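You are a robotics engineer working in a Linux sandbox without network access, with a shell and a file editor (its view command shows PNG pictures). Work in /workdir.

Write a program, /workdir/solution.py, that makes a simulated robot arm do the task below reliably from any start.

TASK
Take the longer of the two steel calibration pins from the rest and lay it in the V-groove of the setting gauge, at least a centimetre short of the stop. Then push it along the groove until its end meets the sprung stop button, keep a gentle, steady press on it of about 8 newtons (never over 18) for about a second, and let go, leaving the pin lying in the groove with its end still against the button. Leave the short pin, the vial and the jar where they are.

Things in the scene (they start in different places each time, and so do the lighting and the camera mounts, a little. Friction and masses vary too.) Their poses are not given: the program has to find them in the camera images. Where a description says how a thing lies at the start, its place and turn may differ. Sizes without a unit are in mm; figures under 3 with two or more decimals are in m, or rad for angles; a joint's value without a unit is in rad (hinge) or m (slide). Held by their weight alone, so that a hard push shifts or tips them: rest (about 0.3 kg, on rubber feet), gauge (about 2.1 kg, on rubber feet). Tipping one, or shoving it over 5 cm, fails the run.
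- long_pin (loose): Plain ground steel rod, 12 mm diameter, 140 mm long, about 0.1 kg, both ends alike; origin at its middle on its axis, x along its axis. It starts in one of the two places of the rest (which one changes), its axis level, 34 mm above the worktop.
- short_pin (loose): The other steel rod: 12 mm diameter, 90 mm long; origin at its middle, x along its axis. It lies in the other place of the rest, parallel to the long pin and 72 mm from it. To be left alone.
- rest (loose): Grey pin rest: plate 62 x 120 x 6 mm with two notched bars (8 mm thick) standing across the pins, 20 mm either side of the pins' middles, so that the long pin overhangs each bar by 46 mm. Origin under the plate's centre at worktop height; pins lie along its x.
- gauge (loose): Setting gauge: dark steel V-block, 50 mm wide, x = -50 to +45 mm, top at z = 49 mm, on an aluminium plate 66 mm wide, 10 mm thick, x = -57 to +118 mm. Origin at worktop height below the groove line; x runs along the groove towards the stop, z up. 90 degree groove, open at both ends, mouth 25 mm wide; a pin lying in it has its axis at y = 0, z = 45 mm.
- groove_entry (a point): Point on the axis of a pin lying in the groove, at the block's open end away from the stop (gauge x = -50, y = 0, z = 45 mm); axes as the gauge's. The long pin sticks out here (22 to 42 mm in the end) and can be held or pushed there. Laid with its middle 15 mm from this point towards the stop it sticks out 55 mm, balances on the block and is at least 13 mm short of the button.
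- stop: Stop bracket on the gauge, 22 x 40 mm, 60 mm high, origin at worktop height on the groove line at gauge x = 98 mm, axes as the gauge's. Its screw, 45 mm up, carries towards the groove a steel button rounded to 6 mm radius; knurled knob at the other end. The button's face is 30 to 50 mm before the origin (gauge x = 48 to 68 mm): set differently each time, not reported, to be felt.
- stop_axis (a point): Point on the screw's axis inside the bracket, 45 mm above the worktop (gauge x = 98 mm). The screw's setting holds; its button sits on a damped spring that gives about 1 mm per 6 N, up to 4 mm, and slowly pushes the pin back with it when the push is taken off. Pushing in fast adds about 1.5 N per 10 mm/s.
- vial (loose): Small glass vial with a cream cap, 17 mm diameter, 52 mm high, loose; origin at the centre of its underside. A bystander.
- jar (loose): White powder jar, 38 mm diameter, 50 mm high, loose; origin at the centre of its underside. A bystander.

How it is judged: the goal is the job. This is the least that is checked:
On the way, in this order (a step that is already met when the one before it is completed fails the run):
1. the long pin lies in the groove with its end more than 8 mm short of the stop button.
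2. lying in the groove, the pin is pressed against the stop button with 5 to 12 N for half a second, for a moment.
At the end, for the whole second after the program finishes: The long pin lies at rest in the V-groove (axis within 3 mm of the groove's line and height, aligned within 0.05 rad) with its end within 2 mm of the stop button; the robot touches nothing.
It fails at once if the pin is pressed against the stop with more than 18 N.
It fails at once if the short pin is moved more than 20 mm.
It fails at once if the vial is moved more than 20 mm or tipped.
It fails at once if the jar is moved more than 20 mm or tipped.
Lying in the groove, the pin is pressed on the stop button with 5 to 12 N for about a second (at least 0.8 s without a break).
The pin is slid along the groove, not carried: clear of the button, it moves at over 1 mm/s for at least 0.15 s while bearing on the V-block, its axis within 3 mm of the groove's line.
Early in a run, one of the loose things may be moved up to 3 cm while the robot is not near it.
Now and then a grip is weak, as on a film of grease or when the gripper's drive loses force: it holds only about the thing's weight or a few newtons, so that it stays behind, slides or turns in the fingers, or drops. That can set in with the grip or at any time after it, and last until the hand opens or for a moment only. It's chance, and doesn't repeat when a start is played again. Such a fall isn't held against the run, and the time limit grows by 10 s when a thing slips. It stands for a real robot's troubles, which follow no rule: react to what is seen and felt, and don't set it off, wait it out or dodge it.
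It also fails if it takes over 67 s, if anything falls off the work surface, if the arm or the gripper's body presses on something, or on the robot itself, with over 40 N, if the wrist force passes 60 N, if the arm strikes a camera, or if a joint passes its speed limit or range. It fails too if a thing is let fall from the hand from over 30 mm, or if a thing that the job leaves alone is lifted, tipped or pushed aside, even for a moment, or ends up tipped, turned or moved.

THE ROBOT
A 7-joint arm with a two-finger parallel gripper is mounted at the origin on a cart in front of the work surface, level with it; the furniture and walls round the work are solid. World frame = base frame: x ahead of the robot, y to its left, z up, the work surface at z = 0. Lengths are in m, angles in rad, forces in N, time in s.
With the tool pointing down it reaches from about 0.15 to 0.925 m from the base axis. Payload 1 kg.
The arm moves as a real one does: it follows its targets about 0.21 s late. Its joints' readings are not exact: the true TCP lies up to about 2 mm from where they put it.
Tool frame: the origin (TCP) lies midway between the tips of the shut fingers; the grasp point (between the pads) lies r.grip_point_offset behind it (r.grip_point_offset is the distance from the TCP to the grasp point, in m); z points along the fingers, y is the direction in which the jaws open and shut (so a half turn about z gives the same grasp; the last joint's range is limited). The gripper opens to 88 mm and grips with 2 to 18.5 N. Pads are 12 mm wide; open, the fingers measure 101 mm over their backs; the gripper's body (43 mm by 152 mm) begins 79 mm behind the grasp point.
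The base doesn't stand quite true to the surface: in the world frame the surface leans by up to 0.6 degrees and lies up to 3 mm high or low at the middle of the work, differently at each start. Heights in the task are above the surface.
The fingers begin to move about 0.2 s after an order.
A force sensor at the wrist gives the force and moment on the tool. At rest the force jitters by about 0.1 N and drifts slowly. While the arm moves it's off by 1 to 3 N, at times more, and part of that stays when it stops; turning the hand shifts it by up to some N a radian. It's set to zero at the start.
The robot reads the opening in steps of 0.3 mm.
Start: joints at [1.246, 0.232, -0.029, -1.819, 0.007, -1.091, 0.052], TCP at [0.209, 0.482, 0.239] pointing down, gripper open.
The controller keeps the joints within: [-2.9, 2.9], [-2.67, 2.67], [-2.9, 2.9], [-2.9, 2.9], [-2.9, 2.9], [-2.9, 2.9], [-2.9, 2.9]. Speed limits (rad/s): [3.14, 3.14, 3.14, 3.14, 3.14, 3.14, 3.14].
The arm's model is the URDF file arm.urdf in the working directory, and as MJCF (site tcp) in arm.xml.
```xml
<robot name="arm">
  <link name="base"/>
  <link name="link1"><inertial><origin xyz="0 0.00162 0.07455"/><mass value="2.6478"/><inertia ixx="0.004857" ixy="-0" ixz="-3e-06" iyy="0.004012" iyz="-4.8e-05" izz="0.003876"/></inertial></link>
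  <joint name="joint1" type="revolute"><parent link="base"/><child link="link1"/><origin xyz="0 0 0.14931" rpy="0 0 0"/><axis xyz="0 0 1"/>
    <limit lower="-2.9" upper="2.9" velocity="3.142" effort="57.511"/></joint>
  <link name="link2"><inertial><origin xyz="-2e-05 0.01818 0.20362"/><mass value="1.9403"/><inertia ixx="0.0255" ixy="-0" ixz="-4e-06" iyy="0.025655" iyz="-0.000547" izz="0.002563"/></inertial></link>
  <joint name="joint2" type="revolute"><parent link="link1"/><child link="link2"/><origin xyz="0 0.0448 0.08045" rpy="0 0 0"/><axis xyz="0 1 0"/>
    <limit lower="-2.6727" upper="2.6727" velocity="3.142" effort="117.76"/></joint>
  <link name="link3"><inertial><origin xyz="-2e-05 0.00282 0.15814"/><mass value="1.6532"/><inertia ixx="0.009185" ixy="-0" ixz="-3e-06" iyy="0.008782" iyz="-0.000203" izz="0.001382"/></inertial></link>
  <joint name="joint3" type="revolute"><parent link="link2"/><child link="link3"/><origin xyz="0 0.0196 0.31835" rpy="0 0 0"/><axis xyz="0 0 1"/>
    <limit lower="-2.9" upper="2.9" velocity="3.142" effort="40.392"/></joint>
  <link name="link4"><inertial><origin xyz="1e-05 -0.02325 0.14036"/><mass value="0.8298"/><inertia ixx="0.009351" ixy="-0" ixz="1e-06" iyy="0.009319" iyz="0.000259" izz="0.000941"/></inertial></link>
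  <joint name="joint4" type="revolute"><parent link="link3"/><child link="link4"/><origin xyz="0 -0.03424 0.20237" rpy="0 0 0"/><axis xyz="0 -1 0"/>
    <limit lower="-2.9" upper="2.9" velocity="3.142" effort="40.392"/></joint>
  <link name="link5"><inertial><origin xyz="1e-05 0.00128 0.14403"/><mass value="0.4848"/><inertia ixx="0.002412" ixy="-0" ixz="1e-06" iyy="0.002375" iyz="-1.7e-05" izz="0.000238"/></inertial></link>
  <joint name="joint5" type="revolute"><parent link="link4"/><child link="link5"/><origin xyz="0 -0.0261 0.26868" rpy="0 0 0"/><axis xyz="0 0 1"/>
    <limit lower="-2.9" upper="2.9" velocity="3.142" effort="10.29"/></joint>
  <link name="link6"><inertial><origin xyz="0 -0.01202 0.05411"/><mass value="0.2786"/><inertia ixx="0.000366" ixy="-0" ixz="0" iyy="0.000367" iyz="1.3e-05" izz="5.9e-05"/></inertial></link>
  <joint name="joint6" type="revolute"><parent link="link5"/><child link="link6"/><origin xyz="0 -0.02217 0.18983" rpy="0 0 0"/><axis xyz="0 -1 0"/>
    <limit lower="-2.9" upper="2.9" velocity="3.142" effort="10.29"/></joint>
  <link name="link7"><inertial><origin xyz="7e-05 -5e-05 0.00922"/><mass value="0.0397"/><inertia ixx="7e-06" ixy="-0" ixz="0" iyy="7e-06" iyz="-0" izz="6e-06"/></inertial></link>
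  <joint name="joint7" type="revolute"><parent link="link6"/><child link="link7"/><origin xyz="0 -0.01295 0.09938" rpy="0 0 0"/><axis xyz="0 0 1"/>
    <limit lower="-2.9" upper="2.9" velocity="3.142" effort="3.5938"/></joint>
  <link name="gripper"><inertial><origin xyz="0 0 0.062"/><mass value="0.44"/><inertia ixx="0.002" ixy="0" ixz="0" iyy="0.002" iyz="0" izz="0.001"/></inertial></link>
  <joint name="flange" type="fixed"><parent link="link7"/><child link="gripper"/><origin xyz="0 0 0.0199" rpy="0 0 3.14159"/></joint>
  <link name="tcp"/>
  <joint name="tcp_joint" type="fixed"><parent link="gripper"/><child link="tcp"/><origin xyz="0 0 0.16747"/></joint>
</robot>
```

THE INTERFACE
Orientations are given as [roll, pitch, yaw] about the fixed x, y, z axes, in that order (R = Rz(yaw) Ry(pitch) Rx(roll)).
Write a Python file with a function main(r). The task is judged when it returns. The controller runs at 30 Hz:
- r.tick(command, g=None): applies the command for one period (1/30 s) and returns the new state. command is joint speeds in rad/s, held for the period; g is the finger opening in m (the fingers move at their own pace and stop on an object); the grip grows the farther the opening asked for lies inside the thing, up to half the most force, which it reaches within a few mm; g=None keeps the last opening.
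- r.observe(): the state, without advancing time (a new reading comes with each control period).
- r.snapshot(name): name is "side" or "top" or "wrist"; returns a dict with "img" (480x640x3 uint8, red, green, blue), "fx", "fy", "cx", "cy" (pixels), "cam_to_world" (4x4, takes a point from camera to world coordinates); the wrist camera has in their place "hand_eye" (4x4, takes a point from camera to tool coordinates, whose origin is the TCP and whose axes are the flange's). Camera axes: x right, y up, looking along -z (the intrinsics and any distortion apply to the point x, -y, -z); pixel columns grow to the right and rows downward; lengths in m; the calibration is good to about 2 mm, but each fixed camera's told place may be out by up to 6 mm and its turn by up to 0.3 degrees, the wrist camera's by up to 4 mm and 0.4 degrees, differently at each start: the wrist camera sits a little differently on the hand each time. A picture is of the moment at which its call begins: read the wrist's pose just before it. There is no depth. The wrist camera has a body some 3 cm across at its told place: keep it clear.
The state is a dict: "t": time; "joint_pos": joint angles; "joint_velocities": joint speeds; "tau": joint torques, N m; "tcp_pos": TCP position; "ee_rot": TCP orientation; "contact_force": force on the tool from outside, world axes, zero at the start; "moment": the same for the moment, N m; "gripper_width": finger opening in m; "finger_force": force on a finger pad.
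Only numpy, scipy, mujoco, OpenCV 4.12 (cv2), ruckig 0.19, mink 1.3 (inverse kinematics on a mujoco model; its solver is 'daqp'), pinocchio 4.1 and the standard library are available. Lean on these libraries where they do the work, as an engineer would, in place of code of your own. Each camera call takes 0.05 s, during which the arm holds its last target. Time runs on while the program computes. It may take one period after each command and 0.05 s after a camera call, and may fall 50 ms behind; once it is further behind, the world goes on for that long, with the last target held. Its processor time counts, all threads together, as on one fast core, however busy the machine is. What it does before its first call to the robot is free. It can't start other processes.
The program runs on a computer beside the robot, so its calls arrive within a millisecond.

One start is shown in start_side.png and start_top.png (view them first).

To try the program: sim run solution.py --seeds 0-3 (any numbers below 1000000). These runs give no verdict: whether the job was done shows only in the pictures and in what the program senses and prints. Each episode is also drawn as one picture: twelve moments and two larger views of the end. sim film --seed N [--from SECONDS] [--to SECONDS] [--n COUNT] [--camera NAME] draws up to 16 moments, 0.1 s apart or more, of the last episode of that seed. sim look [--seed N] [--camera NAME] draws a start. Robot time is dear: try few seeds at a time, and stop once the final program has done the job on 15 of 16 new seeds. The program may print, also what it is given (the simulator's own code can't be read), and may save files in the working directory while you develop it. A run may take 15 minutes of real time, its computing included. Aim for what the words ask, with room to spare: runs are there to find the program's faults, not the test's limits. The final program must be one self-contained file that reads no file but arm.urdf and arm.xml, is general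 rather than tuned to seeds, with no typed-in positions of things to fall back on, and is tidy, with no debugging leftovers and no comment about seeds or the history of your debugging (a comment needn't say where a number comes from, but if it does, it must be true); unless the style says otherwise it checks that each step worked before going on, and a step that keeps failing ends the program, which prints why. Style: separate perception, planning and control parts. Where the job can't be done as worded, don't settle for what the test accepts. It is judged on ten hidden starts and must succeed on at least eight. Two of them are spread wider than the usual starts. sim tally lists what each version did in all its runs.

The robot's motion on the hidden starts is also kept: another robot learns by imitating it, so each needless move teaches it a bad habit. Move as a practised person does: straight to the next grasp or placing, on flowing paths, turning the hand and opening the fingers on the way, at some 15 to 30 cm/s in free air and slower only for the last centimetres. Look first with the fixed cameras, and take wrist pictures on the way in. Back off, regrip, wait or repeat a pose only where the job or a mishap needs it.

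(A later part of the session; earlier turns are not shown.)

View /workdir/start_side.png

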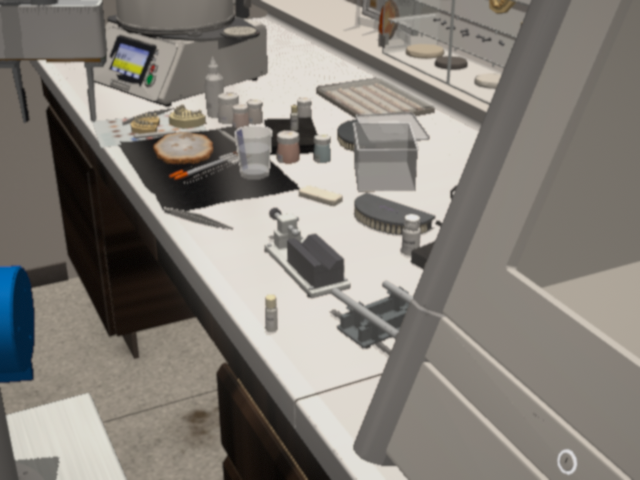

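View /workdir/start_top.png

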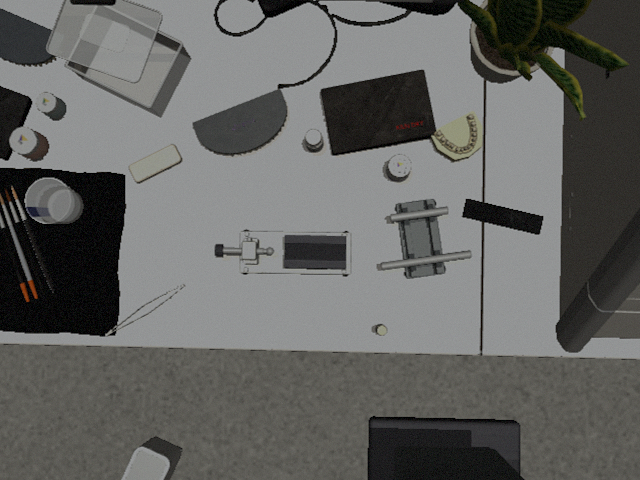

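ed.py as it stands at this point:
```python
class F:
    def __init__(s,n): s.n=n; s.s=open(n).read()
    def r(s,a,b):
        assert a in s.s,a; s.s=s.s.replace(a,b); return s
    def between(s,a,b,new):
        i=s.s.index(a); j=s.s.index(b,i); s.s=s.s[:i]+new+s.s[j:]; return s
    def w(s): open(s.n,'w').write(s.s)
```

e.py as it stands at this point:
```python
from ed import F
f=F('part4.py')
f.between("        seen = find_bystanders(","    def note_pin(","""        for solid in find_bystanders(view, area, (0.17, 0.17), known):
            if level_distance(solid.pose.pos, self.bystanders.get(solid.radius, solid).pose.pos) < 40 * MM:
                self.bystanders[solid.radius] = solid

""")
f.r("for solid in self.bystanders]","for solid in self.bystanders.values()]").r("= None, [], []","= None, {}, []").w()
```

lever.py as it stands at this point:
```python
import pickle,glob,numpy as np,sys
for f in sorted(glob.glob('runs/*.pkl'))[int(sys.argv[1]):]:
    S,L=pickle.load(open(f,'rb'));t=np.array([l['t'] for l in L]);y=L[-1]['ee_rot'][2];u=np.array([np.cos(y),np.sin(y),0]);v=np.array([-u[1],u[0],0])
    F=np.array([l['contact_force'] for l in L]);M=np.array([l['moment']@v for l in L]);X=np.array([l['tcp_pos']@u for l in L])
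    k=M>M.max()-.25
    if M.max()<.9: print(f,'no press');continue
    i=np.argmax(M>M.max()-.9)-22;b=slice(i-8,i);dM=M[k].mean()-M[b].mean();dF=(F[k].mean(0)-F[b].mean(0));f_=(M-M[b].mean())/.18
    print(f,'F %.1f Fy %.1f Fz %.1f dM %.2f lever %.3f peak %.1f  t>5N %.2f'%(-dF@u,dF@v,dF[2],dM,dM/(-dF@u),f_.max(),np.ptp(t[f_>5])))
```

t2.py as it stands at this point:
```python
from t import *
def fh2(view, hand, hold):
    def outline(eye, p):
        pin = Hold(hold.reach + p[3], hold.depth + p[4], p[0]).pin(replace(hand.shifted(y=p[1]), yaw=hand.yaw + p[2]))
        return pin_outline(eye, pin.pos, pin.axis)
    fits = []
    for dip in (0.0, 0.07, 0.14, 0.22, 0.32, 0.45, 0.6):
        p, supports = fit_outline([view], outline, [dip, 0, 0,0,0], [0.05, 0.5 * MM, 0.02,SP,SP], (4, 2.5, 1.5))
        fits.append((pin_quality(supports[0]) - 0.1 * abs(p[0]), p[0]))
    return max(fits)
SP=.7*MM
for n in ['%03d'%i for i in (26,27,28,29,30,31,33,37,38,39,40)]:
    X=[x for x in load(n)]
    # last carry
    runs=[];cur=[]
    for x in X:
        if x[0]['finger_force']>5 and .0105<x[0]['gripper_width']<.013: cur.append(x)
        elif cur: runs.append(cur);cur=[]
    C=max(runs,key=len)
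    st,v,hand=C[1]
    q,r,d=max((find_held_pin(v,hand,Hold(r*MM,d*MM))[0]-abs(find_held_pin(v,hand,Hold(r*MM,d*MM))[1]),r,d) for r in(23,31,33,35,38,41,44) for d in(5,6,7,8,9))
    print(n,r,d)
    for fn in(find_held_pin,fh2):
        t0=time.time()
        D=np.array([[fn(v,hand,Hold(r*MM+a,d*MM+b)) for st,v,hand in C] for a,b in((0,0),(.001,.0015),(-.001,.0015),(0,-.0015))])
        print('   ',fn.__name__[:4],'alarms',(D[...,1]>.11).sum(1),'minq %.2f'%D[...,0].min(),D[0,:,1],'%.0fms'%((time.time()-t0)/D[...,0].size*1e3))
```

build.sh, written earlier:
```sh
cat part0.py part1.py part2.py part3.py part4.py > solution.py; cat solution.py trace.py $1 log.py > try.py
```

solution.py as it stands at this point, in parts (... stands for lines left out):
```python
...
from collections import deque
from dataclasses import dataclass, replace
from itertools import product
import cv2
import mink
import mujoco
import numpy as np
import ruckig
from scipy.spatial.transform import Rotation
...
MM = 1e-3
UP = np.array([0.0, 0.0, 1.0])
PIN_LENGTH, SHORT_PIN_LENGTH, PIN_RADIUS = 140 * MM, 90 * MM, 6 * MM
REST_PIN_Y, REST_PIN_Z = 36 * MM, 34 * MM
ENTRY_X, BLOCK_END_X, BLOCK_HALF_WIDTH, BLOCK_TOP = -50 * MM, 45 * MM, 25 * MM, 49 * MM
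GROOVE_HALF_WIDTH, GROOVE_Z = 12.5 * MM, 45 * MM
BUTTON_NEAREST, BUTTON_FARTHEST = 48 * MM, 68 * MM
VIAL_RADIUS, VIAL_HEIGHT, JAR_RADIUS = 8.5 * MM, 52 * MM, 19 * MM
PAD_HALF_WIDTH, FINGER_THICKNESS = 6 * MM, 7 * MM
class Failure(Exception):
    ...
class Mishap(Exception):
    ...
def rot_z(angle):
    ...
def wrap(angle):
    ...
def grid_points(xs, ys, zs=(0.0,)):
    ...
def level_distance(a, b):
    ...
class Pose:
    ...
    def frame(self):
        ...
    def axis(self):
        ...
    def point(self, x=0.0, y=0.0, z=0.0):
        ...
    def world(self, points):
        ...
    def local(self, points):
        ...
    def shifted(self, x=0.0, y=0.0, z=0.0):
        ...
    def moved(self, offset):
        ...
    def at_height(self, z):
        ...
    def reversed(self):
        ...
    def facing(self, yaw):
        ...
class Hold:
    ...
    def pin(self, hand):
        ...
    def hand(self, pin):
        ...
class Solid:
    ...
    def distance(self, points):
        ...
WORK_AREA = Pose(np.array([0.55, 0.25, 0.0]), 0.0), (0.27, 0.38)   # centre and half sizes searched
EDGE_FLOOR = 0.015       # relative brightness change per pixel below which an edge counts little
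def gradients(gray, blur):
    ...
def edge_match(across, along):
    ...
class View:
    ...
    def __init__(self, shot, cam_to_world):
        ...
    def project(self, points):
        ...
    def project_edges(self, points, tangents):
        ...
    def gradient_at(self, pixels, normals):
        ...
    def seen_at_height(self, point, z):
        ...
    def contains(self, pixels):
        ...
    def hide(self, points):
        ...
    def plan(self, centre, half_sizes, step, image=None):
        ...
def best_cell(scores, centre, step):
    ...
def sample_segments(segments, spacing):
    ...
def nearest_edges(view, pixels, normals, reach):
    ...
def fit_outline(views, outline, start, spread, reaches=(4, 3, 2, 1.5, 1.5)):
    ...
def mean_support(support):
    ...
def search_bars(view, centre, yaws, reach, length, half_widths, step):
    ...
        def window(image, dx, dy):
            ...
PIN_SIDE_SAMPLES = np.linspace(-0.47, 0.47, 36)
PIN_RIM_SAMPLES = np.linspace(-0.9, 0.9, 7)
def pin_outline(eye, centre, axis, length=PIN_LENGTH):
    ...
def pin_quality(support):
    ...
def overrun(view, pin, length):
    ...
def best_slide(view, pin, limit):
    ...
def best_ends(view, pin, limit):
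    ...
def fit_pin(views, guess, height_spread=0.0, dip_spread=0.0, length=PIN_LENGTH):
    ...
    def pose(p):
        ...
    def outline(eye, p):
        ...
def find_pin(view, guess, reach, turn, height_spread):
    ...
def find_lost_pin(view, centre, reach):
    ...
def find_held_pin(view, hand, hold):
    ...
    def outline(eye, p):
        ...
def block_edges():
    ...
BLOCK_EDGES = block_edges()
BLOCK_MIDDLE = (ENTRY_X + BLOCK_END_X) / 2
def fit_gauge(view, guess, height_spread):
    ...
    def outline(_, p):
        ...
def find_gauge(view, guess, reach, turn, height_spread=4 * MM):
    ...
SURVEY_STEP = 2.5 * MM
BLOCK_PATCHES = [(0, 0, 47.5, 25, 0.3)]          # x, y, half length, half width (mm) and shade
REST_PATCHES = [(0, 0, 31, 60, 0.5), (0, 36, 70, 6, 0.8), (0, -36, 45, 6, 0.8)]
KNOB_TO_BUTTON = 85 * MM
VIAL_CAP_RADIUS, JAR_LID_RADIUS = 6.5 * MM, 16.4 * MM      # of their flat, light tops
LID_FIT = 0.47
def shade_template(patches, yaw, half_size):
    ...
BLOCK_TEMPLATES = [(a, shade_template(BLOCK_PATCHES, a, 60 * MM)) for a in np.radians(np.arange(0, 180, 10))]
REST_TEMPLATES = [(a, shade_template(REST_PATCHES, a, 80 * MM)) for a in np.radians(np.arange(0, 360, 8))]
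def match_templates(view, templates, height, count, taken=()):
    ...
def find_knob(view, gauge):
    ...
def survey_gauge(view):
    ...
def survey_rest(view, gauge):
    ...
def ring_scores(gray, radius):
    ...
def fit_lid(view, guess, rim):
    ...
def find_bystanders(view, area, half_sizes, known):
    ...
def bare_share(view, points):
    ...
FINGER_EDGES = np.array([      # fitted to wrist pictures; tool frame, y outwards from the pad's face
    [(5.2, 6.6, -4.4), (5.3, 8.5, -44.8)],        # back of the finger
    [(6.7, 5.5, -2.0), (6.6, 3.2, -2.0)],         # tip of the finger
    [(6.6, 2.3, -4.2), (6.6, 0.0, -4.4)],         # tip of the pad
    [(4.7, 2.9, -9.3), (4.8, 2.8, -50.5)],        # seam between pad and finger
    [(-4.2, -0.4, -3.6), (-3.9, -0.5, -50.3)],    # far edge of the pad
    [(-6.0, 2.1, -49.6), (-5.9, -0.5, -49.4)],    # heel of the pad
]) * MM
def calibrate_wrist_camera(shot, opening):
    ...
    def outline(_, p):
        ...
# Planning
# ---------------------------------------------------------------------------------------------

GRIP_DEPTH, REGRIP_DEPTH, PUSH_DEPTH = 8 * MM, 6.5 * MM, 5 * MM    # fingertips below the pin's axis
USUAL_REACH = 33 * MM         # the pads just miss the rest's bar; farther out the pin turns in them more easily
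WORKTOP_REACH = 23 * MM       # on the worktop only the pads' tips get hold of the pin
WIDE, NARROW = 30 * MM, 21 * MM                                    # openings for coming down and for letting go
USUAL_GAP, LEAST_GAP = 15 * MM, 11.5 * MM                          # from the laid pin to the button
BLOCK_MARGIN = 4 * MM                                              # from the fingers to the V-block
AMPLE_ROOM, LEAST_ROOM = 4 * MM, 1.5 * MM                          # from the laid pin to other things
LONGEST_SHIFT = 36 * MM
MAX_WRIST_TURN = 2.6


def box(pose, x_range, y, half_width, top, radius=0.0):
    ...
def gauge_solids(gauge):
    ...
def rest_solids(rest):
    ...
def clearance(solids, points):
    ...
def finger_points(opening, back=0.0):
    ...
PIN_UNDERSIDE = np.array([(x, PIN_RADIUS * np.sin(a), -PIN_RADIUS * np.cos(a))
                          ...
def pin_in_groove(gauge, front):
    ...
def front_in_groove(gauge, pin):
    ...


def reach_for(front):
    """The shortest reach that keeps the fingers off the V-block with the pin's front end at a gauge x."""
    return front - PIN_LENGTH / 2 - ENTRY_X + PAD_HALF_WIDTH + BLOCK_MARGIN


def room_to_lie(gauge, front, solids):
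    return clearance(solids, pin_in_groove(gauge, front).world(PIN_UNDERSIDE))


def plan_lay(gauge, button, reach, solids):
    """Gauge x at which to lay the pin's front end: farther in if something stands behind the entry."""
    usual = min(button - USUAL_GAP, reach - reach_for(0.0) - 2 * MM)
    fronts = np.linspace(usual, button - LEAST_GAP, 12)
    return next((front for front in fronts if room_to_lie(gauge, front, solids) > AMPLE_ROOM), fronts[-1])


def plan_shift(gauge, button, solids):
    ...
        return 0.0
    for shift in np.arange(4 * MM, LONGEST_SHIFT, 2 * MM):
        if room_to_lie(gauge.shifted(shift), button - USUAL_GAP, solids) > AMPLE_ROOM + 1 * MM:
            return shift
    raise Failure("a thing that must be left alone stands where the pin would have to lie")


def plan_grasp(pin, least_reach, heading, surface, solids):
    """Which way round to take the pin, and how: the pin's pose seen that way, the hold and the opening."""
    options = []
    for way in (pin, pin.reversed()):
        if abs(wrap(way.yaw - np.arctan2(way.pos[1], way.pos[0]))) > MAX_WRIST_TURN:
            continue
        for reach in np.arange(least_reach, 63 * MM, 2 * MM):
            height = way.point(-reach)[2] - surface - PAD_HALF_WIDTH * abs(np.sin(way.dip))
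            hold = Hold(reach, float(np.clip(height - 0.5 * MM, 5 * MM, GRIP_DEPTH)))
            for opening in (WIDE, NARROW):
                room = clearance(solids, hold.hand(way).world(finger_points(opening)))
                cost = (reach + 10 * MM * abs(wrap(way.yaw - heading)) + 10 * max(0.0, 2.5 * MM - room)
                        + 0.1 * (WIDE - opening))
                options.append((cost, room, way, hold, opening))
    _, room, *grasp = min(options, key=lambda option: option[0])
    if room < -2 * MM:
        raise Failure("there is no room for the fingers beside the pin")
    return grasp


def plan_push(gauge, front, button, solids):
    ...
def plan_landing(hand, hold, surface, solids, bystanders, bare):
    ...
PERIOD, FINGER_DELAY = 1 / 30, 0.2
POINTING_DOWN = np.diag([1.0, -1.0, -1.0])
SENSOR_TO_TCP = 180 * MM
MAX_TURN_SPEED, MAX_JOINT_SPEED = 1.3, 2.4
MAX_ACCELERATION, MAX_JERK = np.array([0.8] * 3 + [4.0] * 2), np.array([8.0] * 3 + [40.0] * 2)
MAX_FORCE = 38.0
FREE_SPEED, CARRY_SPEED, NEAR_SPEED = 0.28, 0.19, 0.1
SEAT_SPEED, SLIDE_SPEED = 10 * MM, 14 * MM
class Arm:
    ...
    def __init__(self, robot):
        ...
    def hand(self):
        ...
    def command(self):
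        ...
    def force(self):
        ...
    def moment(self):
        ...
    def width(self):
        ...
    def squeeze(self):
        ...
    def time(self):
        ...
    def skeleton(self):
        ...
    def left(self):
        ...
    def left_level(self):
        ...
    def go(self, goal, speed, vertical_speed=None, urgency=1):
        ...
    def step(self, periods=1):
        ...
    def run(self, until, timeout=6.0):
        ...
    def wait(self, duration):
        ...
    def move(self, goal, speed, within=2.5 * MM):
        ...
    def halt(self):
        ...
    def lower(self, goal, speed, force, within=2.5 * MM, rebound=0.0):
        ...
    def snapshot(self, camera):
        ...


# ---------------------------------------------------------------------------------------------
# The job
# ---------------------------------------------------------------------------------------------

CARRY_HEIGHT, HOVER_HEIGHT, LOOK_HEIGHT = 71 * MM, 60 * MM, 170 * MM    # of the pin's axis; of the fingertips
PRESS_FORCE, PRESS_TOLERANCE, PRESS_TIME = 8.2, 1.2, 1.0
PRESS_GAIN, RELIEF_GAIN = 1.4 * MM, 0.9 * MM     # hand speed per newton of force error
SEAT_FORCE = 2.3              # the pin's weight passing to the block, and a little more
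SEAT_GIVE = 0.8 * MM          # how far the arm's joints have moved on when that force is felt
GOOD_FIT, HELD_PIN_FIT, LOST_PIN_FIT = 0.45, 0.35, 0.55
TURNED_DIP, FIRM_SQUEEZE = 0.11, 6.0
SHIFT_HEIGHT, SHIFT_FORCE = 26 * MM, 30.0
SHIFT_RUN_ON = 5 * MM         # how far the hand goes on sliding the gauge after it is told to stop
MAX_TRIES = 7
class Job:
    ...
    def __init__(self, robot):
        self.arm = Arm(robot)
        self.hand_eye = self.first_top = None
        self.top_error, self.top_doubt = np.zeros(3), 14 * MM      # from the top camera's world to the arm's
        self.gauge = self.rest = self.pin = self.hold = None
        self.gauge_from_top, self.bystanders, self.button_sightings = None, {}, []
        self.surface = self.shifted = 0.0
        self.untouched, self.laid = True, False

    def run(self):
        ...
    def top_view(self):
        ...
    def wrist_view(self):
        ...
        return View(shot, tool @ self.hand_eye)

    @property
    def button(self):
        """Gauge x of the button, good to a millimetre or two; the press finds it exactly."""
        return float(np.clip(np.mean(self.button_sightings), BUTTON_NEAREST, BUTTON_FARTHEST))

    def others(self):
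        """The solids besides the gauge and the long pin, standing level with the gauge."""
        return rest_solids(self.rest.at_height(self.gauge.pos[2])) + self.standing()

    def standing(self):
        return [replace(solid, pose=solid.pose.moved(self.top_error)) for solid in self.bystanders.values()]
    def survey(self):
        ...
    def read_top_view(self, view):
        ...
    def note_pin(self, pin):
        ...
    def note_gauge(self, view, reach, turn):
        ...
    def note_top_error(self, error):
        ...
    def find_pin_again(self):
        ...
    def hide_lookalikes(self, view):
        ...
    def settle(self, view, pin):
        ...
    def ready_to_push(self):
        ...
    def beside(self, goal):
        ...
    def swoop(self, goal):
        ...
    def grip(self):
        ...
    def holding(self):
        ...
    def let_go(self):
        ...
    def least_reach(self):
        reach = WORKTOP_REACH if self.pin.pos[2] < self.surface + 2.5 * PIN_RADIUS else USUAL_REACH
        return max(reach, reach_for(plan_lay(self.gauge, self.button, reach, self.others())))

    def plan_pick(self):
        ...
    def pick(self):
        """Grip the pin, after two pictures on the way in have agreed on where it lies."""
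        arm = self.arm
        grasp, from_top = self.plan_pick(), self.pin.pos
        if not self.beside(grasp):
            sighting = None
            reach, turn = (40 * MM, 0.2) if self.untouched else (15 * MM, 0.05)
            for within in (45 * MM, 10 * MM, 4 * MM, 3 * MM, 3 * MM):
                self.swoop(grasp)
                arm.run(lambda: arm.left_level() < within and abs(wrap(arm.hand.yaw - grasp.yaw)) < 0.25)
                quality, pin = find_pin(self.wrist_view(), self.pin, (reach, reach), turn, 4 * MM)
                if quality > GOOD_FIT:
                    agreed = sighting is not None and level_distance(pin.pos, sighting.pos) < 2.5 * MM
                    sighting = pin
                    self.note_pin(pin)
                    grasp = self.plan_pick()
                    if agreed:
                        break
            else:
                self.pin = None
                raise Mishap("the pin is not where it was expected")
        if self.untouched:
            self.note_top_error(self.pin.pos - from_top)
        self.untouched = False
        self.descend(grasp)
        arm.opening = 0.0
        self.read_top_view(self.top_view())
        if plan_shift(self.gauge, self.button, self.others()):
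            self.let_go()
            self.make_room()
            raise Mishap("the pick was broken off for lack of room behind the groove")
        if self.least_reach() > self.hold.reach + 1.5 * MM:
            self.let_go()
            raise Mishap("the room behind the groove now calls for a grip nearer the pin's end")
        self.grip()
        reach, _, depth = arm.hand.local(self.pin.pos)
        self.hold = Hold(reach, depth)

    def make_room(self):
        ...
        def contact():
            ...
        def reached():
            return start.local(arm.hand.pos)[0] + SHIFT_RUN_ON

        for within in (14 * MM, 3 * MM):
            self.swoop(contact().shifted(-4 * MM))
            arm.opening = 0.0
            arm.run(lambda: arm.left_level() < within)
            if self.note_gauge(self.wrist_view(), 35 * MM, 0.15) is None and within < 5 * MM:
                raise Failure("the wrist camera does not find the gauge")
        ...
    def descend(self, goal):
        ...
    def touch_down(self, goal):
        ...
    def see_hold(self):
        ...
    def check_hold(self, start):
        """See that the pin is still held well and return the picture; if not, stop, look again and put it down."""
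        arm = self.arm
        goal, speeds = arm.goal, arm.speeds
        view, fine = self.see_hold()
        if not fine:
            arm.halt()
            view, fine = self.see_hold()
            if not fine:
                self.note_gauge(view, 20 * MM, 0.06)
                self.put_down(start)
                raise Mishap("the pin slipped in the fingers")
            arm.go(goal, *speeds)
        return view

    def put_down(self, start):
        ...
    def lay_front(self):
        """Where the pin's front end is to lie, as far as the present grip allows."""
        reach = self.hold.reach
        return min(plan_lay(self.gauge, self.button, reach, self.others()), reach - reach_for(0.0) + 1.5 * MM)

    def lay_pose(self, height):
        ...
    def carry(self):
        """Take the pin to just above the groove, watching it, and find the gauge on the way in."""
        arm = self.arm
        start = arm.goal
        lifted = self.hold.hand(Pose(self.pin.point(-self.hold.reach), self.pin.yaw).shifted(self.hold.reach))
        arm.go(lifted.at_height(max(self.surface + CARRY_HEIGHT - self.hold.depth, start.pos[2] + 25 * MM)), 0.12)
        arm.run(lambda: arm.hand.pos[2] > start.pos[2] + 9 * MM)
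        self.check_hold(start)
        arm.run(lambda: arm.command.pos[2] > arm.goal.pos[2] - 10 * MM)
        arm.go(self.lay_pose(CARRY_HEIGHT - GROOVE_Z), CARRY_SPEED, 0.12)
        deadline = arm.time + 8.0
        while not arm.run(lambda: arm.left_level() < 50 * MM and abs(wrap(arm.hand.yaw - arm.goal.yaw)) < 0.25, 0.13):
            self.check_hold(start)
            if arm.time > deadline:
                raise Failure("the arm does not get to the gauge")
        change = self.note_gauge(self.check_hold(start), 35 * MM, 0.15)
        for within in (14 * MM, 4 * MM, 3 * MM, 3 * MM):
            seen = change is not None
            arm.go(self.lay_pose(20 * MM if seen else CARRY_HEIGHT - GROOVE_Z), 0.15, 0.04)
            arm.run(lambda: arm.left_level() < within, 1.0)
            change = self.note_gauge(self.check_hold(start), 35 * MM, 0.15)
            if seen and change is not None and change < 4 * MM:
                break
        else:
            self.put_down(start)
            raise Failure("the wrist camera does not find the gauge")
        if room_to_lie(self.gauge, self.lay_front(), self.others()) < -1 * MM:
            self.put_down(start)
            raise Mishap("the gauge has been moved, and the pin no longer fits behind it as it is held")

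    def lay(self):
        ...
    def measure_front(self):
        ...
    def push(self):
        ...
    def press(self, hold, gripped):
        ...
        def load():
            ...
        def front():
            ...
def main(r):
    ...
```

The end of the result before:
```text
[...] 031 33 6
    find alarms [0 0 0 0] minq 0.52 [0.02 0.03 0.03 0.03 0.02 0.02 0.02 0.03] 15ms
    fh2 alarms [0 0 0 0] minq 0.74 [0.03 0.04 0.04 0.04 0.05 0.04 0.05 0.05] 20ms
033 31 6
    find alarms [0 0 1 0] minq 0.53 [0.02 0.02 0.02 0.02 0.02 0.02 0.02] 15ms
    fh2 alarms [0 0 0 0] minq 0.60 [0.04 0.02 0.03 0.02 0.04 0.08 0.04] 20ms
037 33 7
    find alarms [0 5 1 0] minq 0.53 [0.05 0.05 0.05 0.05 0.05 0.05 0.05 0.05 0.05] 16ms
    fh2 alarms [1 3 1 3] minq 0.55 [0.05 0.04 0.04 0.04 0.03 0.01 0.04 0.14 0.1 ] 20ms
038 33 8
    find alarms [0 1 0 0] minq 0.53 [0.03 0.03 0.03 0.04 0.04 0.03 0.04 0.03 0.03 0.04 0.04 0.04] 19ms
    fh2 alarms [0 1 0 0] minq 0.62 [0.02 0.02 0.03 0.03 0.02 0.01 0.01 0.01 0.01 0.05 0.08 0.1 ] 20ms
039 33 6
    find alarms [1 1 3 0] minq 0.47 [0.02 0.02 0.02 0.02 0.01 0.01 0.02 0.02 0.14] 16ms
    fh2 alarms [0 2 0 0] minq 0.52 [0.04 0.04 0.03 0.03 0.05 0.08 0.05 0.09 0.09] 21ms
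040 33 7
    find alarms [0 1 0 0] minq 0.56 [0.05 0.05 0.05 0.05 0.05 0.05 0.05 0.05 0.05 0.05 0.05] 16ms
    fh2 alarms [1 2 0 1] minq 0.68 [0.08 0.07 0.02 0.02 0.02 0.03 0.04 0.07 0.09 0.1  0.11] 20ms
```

```bash
cd /workdir; cat > e.py <<'EOF'
from ed import F
f=F('part2.py')
f.between("def plan_lay(","def plan_grasp(",'''def plan_lay(gauge, deepest, reach, solids):
    """Gauge x at which to lay the pin's front end: farther in if something stands behind the entry."""
    fronts = np.linspace(min(deepest - SPARE_GAP, front_for(reach) - 2 * MM), deepest, 12)
    return next((front for front in fronts if room_to_lie(gauge, front, solids) > AMPLE_ROOM), deepest)


def plan_shift(gauge, deepest, solids):
    """How far the gauge has to be slid towards its stop for the pin to fit behind it; mostly not at all."""
    if room_to_lie(gauge, deepest, solids) > LEAST_ROOM:
        return 0.0
    for shift in np.arange(4 * MM, LONGEST_SHIFT, 2 * MM):
        if room_to_lie(gauge.shifted(shift), deepest - SPARE_GAP, solids) > AMPLE_ROOM + 1 * MM:
            return shift
    raise Failure("a thing that must be left alone stands where the pin would have to lie")


''')
f.r('''def room_to_lie(''','''def front_for(reach):
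    return reach - reach_for(0.0)


def room_to_lie(''')
f.r("USUAL_GAP, LEAST_GAP = 15 * MM, 11.5 * MM                          # from the laid pin to the button","LEAST_GAP, SPARE_GAP = 11.5 * MM, 3.5 * MM                         # from the laid pin to the button").w()
f=F('part4.py')
f.r("plan_lay(self.gauge, self.button,","plan_lay(self.gauge, self.deepest,").r("plan_shift(self.gauge, self.button,","plan_shift(self.gauge, self.deepest,")
f.r("reach - reach_for(0.0) + 1.5 * MM","front_for(reach) + 1.5 * MM")
f.r('''    def others(self):''','''    @property
    def deepest(self):
        """How far in the pin's front end may be laid. Far in takes a grip near its end, which may not hold."""
        return min(self.button - LEAST_GAP, front_for(USUAL_REACH) + 1 * MM if self.slips_at_long_reach > 1 else np.inf)

    def others(self):''')
f.r('''                self.put_down(start)
                raise Mishap("the pin slipped''','''                self.put_down(start)
                self.slips_at_long_reach += self.hold.reach > USUAL_REACH + 2 * MM
                raise Mishap("the pin slipped''')
f.r("        self.untouched, self.laid = True, False\n","        self.untouched, self.laid, self.slips_at_long_reach = True, False, 0\n")
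f.w()
EOF
python3 e.py; sh build.sh; grep -n "USUAL_GAP" solution.py; sim run try.py --seeds 200-203 | grep -v "calibrate\|survey_\|held_pin\|plan_shift 0.0000\|find_gauge"
```

```text
undefined set() unused {'_', '__init__', 'main'} long []
seed 200: ran (15.11 s, 0.19 s of it while the program computed)
  peaks (forces smoothed over 0.04 s; joint_speed as a share of its limit): {'wrist_N': 8.51, 'joint_speed': 0.23}
  printed:
      0.12 find_bystanders S([600.3 245.9] 19) S([422.3 233.4] 8) [31ms]
      button 59.0
      2.96 find_pin 0.6786 P([444.1 117.9  32.6] 1.774 0.00) [38ms]
      3.14 find_pin 0.7579 P([443.6 119.6  34.5] 1.774 0.00) [35ms]
      3.86 find_bystanders S([600.3 245.9] 19) S([420.8 232.6] 8) [35ms]
      7.96 plan_push H(76.0 5.0 0.000) False [0ms]
      8.59 find_pin 0.7853 P([508.5 323.1  45.3] 1.375 0.00) [11ms]
      8.59 .measure_front 0.0419 [23ms]
      12.28 find_pin 0.7335 P([512.2 342.4  45.2] 1.375 0.00) [11ms]
      12.28 .measure_front 0.0613 [26ms]
      13.76 find_pin 0.7548 P([511.7 340.9  45.6] 1.377 0.00) [11ms]
      13.76 .measure_front 0.0595 [26ms]
    13.8 s: done, the pin lies in the groove against the button
    log runs/044_967.pkl
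seed 201: ran (15.19 s, 0.19 s of it while the program computed)
  peaks (forces smoothed over 0.04 s; joint_speed as a share of its limit): {'wrist_N': 7.8, 'joint_speed': 0.26}
  printed:
      0.12 find_bystanders S([639.5 152.7] 19) S([395.3 200.9] 8) [39ms]
      button 60.0
      3.06 find_pin 0.7465 P([488.9 103.6  29.8] 2.017 0.00) [37ms]
      3.34 find_pin 0.7270 P([489.2 104.   30. ] 2.018 0.00) [38ms]
      4.12 find_bystanders S([639.7 152.9] 19) S([395.7 200.9] 8) [35ms]
      7.74 plan_push H(76.0 5.0 0.000) False [0ms]
      8.38 find_pin 0.8134 P([541.5 207.6  41.6] 1.620 0.00) [11ms]
      8.38 .measure_front 0.0416 [25ms]
      12.36 find_pin 0.7692 P([540.5 229.5  41.7] 1.616 0.00) [11ms]
      12.36 .measure_front 0.0635 [26ms]
      13.84 find_pin 0.7293 P([540.3 228.1  42.1] 1.622 0.00) [15ms]
      13.84 .measure_front 0.0618 [27ms]
    13.8 s: done, the pin lies in the groove against the button
    log runs/041_462.pkl
seed 202: ran (15.48 s, 0.18 s of it while the program computed)
  peaks (forces smoothed over 0.04 s; joint_speed as a share of its limit): {'wrist_N': 8.02, 'joint_speed': 0.15}
  printed:
      0.12 find_bystanders S([640.2 340. ] 19) S([451.  185.5] 8) [27ms]
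      button 54.0
      3.12 find_pin 0.5337 P([621.9 184.9  29.5] 1.329 0.00) [35ms]
      3.40 find_pin 0.7531 P([621.7 185.2  31.3] 1.330 0.00) [38ms]
      4.18 find_bystanders S([639.8 340.1] 19) S([454.3 185.6] 8) [28ms]
      8.70 plan_push H(76.0 5.0 0.000) False [0ms]
      9.33 find_pin 0.8312 P([417.6 329.   42.6] 1.681 0.00) [15ms]
      9.33 .measure_front 0.0399 [27ms]
      12.68 find_pin 0.7137 P([415.9 344.8  42.6] 1.679 0.00) [15ms]
      12.68 .measure_front 0.0557 [27ms]
      14.13 find_pin 0.8300 P([416.  343.3  42.5] 1.682 0.00) [15ms]
      14.13 .measure_front 0.0541 [26ms]
    14.1 s: done, the pin lies in the groove against the button
    log runs/042_144.pkl
seed 203: ran (14.52 s, 0.19 s of it while the program computed)
  peaks (forces smoothed over 0.04 s; joint_speed as a share of its limit): {'wrist_N': 8.54, 'joint_speed': 0.41}
  printed:
      0.12 find_bystanders S([589.3 334.2] 19) S([450.8 242. ] 8) [36ms]
      button 54.0
      2.96 find_pin 0.7364 P([560.5 203.8  35.5] 2.135 0.00) [40ms]
      3.31 find_pin 0.7812 P([560.3 204.6  36. ] 2.134 0.00) [39ms]
      4.06 find_bystanders S([589.5 334.3] 19) S([450.  242.8] 8) [32ms]
      7.64 plan_push H(76.0 5.0 0.000) False [0ms]
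      8.28 find_pin 0.8548 P([500.8 310.   46.1] 1.400 0.00) [16ms]
      8.28 .measure_front 0.0398 [27ms]
      11.69 find_pin 0.8273 P([503.5 326.4  46. ] 1.400 0.00) [11ms]
      11.69 .measure_front 0.0561 [24ms]
      13.18 find_pin 0.8254 P([503.2 325.1  46.9] 1.399 0.00) [15ms]
      13.18 .measure_front 0.0545 [27ms]
    13.2 s: done, the pin lies in the groove against the button
    log runs/043_425.pkl
seed 200 drawn, picture: /workdir/pics/film_48_200.png
seed 201 drawn, picture: /workdir/pics/film_48_201.png
seed 202 drawn, picture: /workdir/pics/film_48_202.png
seed 203 drawn, picture: /workdir/pics/film_48_203.png
4 run
```

```bash
cd /workdir; python3 lever.py 41; cat > t2.py <<'EOF'
import pickle,glob,numpy as np,cv2
im=np.full((4*260,1500,3),255,np.uint8)
for k,n in enumerate(('041','042','043','044')):
    S,L=pickle.load(open(glob.glob('runs/%s*'%n)[0],'rb'))
    t=np.array([l['t'] for l in L]);p=np.array([l['tcp_pos'] for l in L]);v=np.linalg.norm(np.gradient(p,t,axis=0),axis=1)
    y=L[-1]['ee_rot'][2];F=-np.array([l['contact_force'] for l in L])@[np.cos(y),np.sin(y),0]
    for d,c in((v*700,(255,0,0)),(p[:,2]*1000,(0,160,0)),(F*20,(0,0,255)),(np.array([l['gripper_width'] for l in L])*2000,(0,0,0))):
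        cv2.polylines(im,[np.column_stack([t*100,k*260+245-d]).astype(np.int32)],False,c,1,cv2.LINE_AA)
    for f in(0,5,8,12): cv2.line(im,(0,k*260+245-20*f),(1500,k*260+245-20*f),(210,210,210))
cv2.imwrite('m.png',im)
EOF
python3 t2.py
```

View /workdir/m.png

```text
runs/041_462.pkl F 6.9 Fy -0.2 Fz 0.8 dM 1.28 lever 0.187 peak 7.5  t>5N 1.78
runs/042_144.pkl F 7.2 Fy -1.1 Fz 1.1 dM 1.32 lever 0.182 peak 7.5  t>5N 1.58
runs/043_425.pkl F 7.4 Fy -0.4 Fz 1.4 dM 1.31 lever 0.176 peak 7.6  t>5N 1.68
runs/044_967.pkl F 7.1 Fy 0.1 Fz 1.7 dM 1.29 lever 0.182 peak 7.5  t>5N 1.65
```

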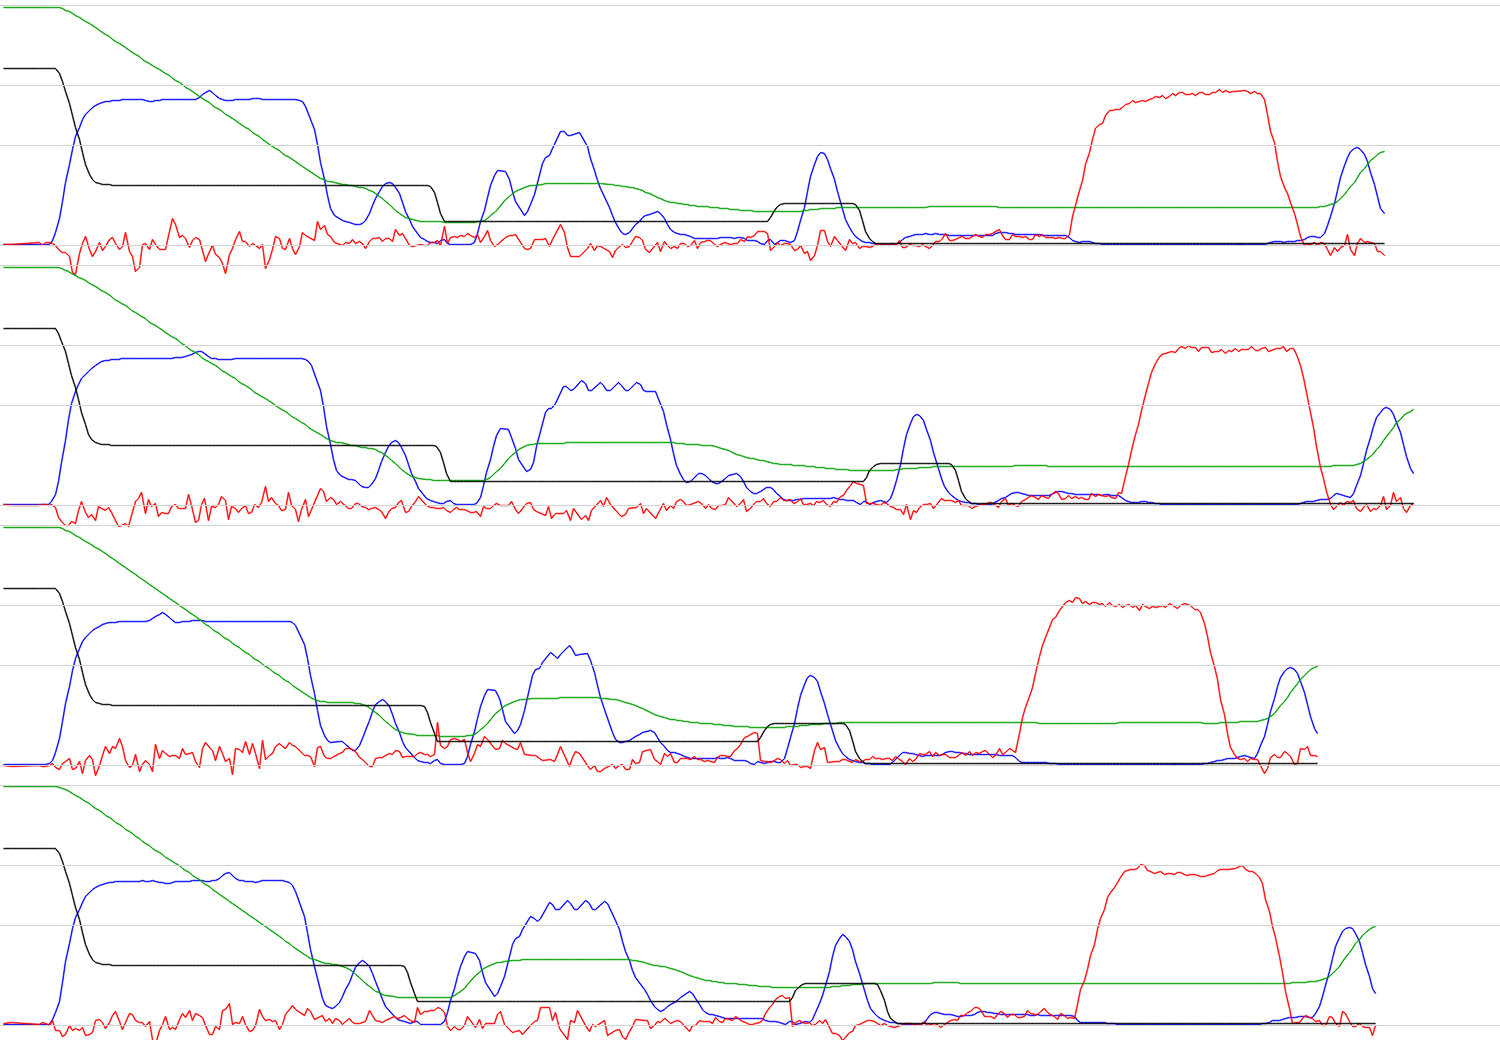

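```bash
cd /workdir; sed -i 's/^PRESS_FORCE, PRESS_TOLERANCE, PRESS_TIME = 8.2, 1.2, 1.0/PRESS_FORCE, PRESS_TOLERANCE, PRESS_TIME = 8.6, 1.5, 0.9     # at the fingers; friction in the groove takes some/' part4.py; sh build.sh; sed -n '/^def find_bystanders/,/^def bare/p' solution.py; sed -n '/^GRIP_DEPTH/,/^MAX_WRIST/p' solution.py; sed -n '/^CARRY_HEIGHT/,/def note_pin/p' solution.py; sed -n '/def make_room/,/def descend/p' solution.py;  sed -n '/def push/,$p' solution.py; grep -n -i "seed\|debug\|TODO\|open(" solution.py
```

```text
undefined set() unused {'__init__', '_', 'main'} long []
def find_bystanders(view, area, half_sizes, known):
    """Solids for the jar and the vial, as far as their lids show in an area apart from the known solids."""
    step = 1.25 * MM
    area = area.at_height(VIAL_HEIGHT)
    colour = view.plan(area, half_sizes, step, view.rgb).astype(np.float32)
    colour /= np.median(colour[::8, ::8], axis=(0, 1)).astype(np.float32)
    gray = cv2.cvtColor(colour, cv2.COLOR_RGB2GRAY)
    cream = cv2.blur(colour[..., 0] - colour[..., 2], (7, 7))
    cream = np.clip(4 * cv2.morphologyEx(cream, cv2.MORPH_TOPHAT, np.ones((15, 15), np.uint8)), 0, 0.4)
    found = []
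    for radius, rim, bonus in ((JAR_RADIUS, JAR_LID_RADIUS, 0.0), (VIAL_RADIUS, VIAL_CAP_RADIUS, cream)):
        inside = cv2.blur(gray, (round(radius / step) + 1,) * 2)
        looks = bonus - 2 * np.clip(0.85 - inside / cv2.dilate(inside, np.ones((29, 29), np.uint8)), 0, 1)
        scores = ring_scores(150 * gray, (radius - 0.7 * MM) / step) + looks
        cells = np.argwhere((scores > 0.3) & (scores == cv2.dilate(scores, np.ones((7, 7), np.uint8))))
        places = area.world(np.pad((cells - np.array(scores.shape) // 2)[:, ::-1] * step, ((0, 0), (0, 1))))
        free = np.all([solid.distance(places) > radius / 2 for solid in known + found], axis=0)
        lids = []
        for cell, place in sorted(zip(map(tuple, cells[free]), places[free]), key=lambda c: -scores[c[0]])[:10]:
            quality, lid = fit_lid(view, Pose(place, 0.0), rim)
            quality += 0.5 * looks[cell]
            if quality > LID_FIT:      # of two lookalikes, the one nearer the work matters more
                lids.append((quality - 2 * max(0.0, level_distance(lid.pos, area.pos) - 0.12), lid))
        if lids:
            found.append(Solid(max(lids, key=lambda f: f[0])[1], radius=radius))
    return found


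def bare_share(view, points):
GRIP_DEPTH, REGRIP_DEPTH, PUSH_DEPTH = 8 * MM, 6.5 * MM, 5 * MM    # fingertips below the pin's axis
USUAL_REACH = 33 * MM         # the pads just miss the rest's bar; farther out the pin turns in them more easily
WORKTOP_REACH = 23 * MM       # on the worktop only the pads' tips get hold of the pin
WIDE, NARROW = 30 * MM, 21 * MM                                    # openings for coming down and for letting go
LEAST_GAP, SPARE_GAP = 11.5 * MM, 3.5 * MM                         # from the laid pin to the button
BLOCK_MARGIN = 4 * MM                                              # from the fingers to the V-block
AMPLE_ROOM, LEAST_ROOM = 4 * MM, 1.5 * MM                          # from the laid pin to other things
LONGEST_SHIFT = 36 * MM
MAX_WRIST_TURN = 2.6
CARRY_HEIGHT, HOVER_HEIGHT, LOOK_HEIGHT = 71 * MM, 60 * MM, 170 * MM    # of the pin's axis; of the fingertips
PRESS_FORCE, PRESS_TOLERANCE, PRESS_TIME = 8.6, 1.5, 0.9     # at the fingers; friction in the groove takes some
PRESS_GAIN, RELIEF_GAIN = 1.4 * MM, 0.9 * MM     # hand speed per newton of force error
SEAT_FORCE = 2.3              # the pin's weight passing to the block, and a little more
SEAT_GIVE = 0.8 * MM          # how far the arm's joints have moved on when that force is felt
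GOOD_FIT, HELD_PIN_FIT, LOST_PIN_FIT = 0.45, 0.35, 0.55
TURNED_DIP, FIRM_SQUEEZE = 0.11, 6.0
SHIFT_HEIGHT, SHIFT_FORCE = 26 * MM, 30.0
SHIFT_RUN_ON = 5 * MM         # how far the hand goes on sliding the gauge after it is told to stop
MAX_TRIES = 7


class Job:
    """What is known of the scene, and the steps. Poses are as the arm and its wrist camera find them."""

    def __init__(self, robot):
        self.arm = Arm(robot)
        self.hand_eye = self.first_top = None
        self.top_error, self.top_doubt = np.zeros(3), 14 * MM      # from the top camera's world to the arm's
        self.gauge = self.rest = self.pin = self.hold = None
        self.gauge_from_top, self.bystanders, self.button_sightings = None, {}, []
        self.surface = self.shifted = 0.0
        self.untouched, self.laid, self.slips_at_long_reach = True, False, 0

    def run(self):
        self.survey()
        for _ in range(MAX_TRIES):
            try:
                if self.pin is None:
                    self.find_pin_again()
                if not self.ready_to_push():
                    self.pick()
                    self.carry()
                    self.lay()
                self.push()
                return
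            except Mishap as mishap:
                print(f"{self.arm.time:.1f} s: {mishap}")
        raise Failure(f"still not done after {MAX_TRIES} tries")

    # Looking

    def top_view(self):
        shot, _ = self.arm.snapshot("top")
        return View(shot, shot["cam_to_world"])

    def wrist_view(self):
        shot, tool = self.arm.snapshot("wrist")
        return View(shot, tool @ self.hand_eye)

    @property
    def button(self):
        """Gauge x of the button, good to a millimetre or two; the press finds it exactly."""
        return float(np.clip(np.mean(self.button_sightings), BUTTON_NEAREST, BUTTON_FARTHEST))

    @property
    def deepest(self):
        """How far in the pin's front end may be laid. Far in takes a grip near its end, which may not hold."""
        return min(self.button - LEAST_GAP, front_for(USUAL_REACH) + 1 * MM if self.slips_at_long_reach > 1 else np.inf)

    def others(self):
        """The solids besides the gauge and the long pin, standing level with the gauge."""
        return rest_solids(self.rest.at_height(self.gauge.pos[2])) + self.standing()

    def standing(self):
        return [replace(solid, pose=solid.pose.moved(self.top_error)) for solid in self.bystanders.values()]

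    def survey(self):
        quality, self.hand_eye = calibrate_wrist_camera(self.arm.snapshot("wrist")[0], self.arm.width)
        if quality < GOOD_FIT:
            raise Failure("the wrist camera does not see the fingers")
        self.first_top = view = self.top_view()
        quality, self.gauge_from_top = survey_gauge(view)
        if quality < GOOD_FIT:
            raise Failure("the gauge is not to be seen")
        quality, self.rest = survey_rest(view, self.gauge_from_top)
        if quality < GOOD_FIT:
            raise Failure("the rest with its two pins is not to be seen")
        self.pin = self.rest.shifted(0, REST_PIN_Y, REST_PIN_Z)
        self.read_top_view(view)
        if not self.button_sightings:
            raise Failure("the gauge's stop screw is not to be seen")

    def read_top_view(self, view):
        """Bring the gauge, its button and the bystanders up to date, as far as the hand leaves them in sight."""
        quality, gauge = find_gauge(view, self.gauge_from_top, 40 * MM, 0.21, 0.0)
        if quality > GOOD_FIT:
            self.gauge_from_top = gauge
            clearness, button = find_knob(view, gauge)
            if clearness > 0.6:
                self.button_sightings.append(button)
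        self.gauge = self.gauge_from_top.moved(self.top_error)
        rest, pin = self.rest.moved(-self.top_error), self.pin.moved(-self.top_error)
        known = gauge_solids(self.gauge_from_top) + rest_solids(rest) + [box(pin, (-70, 70), 0, 6, 6)]
        for point in self.arm.skeleton():
            known.append(Solid(Pose(view.seen_at_height(point, VIAL_HEIGHT), 0.0), radius=80 * MM))
        area = Pose((self.gauge_from_top.point(ENTRY_X) + rest.pos) / 2, 0.0)
        for solid in find_bystanders(view, area, (0.17, 0.17), known):
            if level_distance(solid.pose.pos, self.bystanders.get(solid.radius, solid).pose.pos) < 40 * MM:
                self.bystanders[solid.radius] = solid

    def note_pin(self, pin):
    def make_room(self):
        """Slide the gauge away from what stands behind it, with shut fingers on the end of its V-block."""
        arm = self.arm

        def contact():
            return self.gauge.shifted(ENTRY_X - PAD_HALF_WIDTH, 0, SHIFT_HEIGHT)

        def reached():
            return start.local(arm.hand.pos)[0] + SHIFT_RUN_ON

        for within in (14 * MM, 3 * MM):
            self.swoop(contact().shifted(-4 * MM))
            arm.opening = 0.0
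            arm.run(lambda: arm.left_level() < within)
            if self.note_gauge(self.wrist_view(), 35 * MM, 0.15) is None and within < 5 * MM:
                raise Failure("the wrist camera does not find the gauge")
        shift, start, unloaded = plan_shift(self.gauge, self.deepest, self.others()), contact(), arm.force
        if not shift:
            return
        if arm.lower(start.shifted(-4 * MM), NEAR_SPEED, 5.0):
            raise Failure("the fingers do not fit behind the gauge")
        arm.go(start.shifted(shift + 30 * MM), 2 * SLIDE_SPEED)
        arm.run(lambda: reached() > shift or (unloaded - arm.force) @ start.axis > SHIFT_FORCE, 3.0)
        moved = reached()
        arm.move(start.shifted(moved - 10 * MM), NEAR_SPEED, 4 * MM)
        print(f"{arm.time:.1f} s: slid the gauge about {moved / MM:.0f} mm to make room for the pin")
        self.gauge, self.gauge_from_top = self.gauge.shifted(moved), self.gauge_from_top.shifted(moved)
        self.shifted += moved
        if moved < shift / 2 or self.shifted > LONGEST_SHIFT:
            raise Failure("the gauge cannot be slid far enough to make room for the pin")

    def descend(self, goal):
    def push(self):
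        """Slide the pin to the button, press, let go, and see that it stayed there."""
        arm = self.arm
        front = self.gauge.local(self.pin.pos)[0] + PIN_LENGTH / 2
        hold, gripped = plan_push(self.gauge, front, self.button, self.others())
        ready = hold.hand(pin_in_groove(self.gauge, front)).shifted(0.0 if gripped else -4 * MM)
        if self.beside(ready):
            arm.move(ready, 0.15, 2.5 * MM if gripped else 14 * MM)
        else:
            arm.opening = NARROW
            self.swoop(ready)
            arm.run(lambda: arm.left_level() < 5 * MM)
            self.descend(ready)
        arm.opening = 0.0
        front = self.measure_front()
        if gripped:
            self.grip()
        else:
            arm.run(lambda: arm.width < PIN_RADIUS, 0.7)
        too_near = front is not None and not self.laid and self.button - front < LEAST_GAP - 2 * MM
        if front is None or too_near or (not gripped and arm.width > PIN_RADIUS):
            self.let_go()
            self.pin = None
            raise Mishap("the pin does not lie in the groove as planned")
        self.laid, self.pin = True, pin_in_groove(self.gauge, front)
        if gripped:
            hold = replace(hold, reach=arm.hand.local(self.pin.pos)[0])

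        pressed = self.press(hold, gripped)
        if gripped:
            self.let_go()
        if not pressed:
            self.let_go()
            front = self.measure_front()
            self.pin = None if front is None else pin_in_groove(self.gauge, front)
            raise Mishap("the press on the button did not build up or did not last")
        arm.move(arm.command.moved(60 * MM * UP), 0.15, 6 * MM)
        front = self.measure_front()
        if front is None or not -3.5 * MM < front - pressed < 1.5 * MM:
            self.pin = None if front is None else pin_in_groove(self.gauge, front)
            raise Mishap("the pin did not stay against the button")

    def press(self, hold, gripped):
        """Slide until the button is felt, hold the press and take it off again.

        Returns the gauge x of the pin's front end under the press, or None if there was no proper press.
        The push is read from the wrist's moment, which the arm's motion disturbs far less than its force.
        """
        arm, gauge = self.arm, self.gauge
        side, unloaded, level = gauge.frame[:, 1], arm.moment, arm.force[2]

        def load():
            return (arm.moment - unloaded) @ side / (SENSOR_TO_TCP - hold.depth)

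        def front():
            return gauge.local(hold.pin(arm.hand).pos)[0] + PIN_LENGTH / 2

        farthest = self.button + 5 * MM if gripped else BUTTON_FARTHEST + 7 * MM
        target, touched, steady_since, pressed = arm.goal, False, None, None
        lowest, highest, deadline = target.pos[2] - 1.5 * MM, target.pos[2] + 2.5 * MM, arm.time + 9.0
        while front() < farthest and arm.time < deadline and load() < 13.0:
            error = PRESS_FORCE - load()
            touched = touched or load() > 2.0
            speed = PRESS_GAIN * error * (abs(error) > 0.3) if touched else SLIDE_SPEED
            # The loaded arm sags onto the pin, and the groove's friction would then take part of the press.
            bearing = arm.force[2] - level
            rise = RELIEF_GAIN * max(0.0, bearing - 1.0) * (target.pos[2] < highest)
            if gripped and target.pos[2] > lowest:      # the V-block is to bear the pin, not the fingers
                rise -= 2 * RELIEF_GAIN * max(0.0, 0.3 - bearing)
            target = target.shifted(speed * PERIOD, 0.0, rise * PERIOD)
            arm.go(target, 0.03)
            arm.step()
            if abs(error) > PRESS_TOLERANCE:
                steady_since = None
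            elif steady_since is None:
                steady_since = arm.time
            elif arm.time - steady_since > PRESS_TIME:
                self.pin = pin_in_groove(gauge, front())
                pressed = self.measure_front()
                break

        # Gripping fingers open before the load is gone, so as not to draw the pin off the button.
        speed, unload_to = (SLIDE_SPEED, 6.0) if gripped else (2 * SLIDE_SPEED, 0.5)
        arm.go(arm.command.shifted(-12 * MM), speed)
        arm.run(lambda: load() < unload_to, 1.5)
        arm.go(arm.command, speed)
        return pressed if pressed and pressed > self.button - 5 * MM else None


def main(r):
    job = Job(r)
    try:
        job.run()
        print(f"{job.arm.time:.1f} s: done, the pin lies in the groove against the button")
    except Failure as failure:
        print(f"{job.arm.time:.1f} s: stopped, because {failure}")
```

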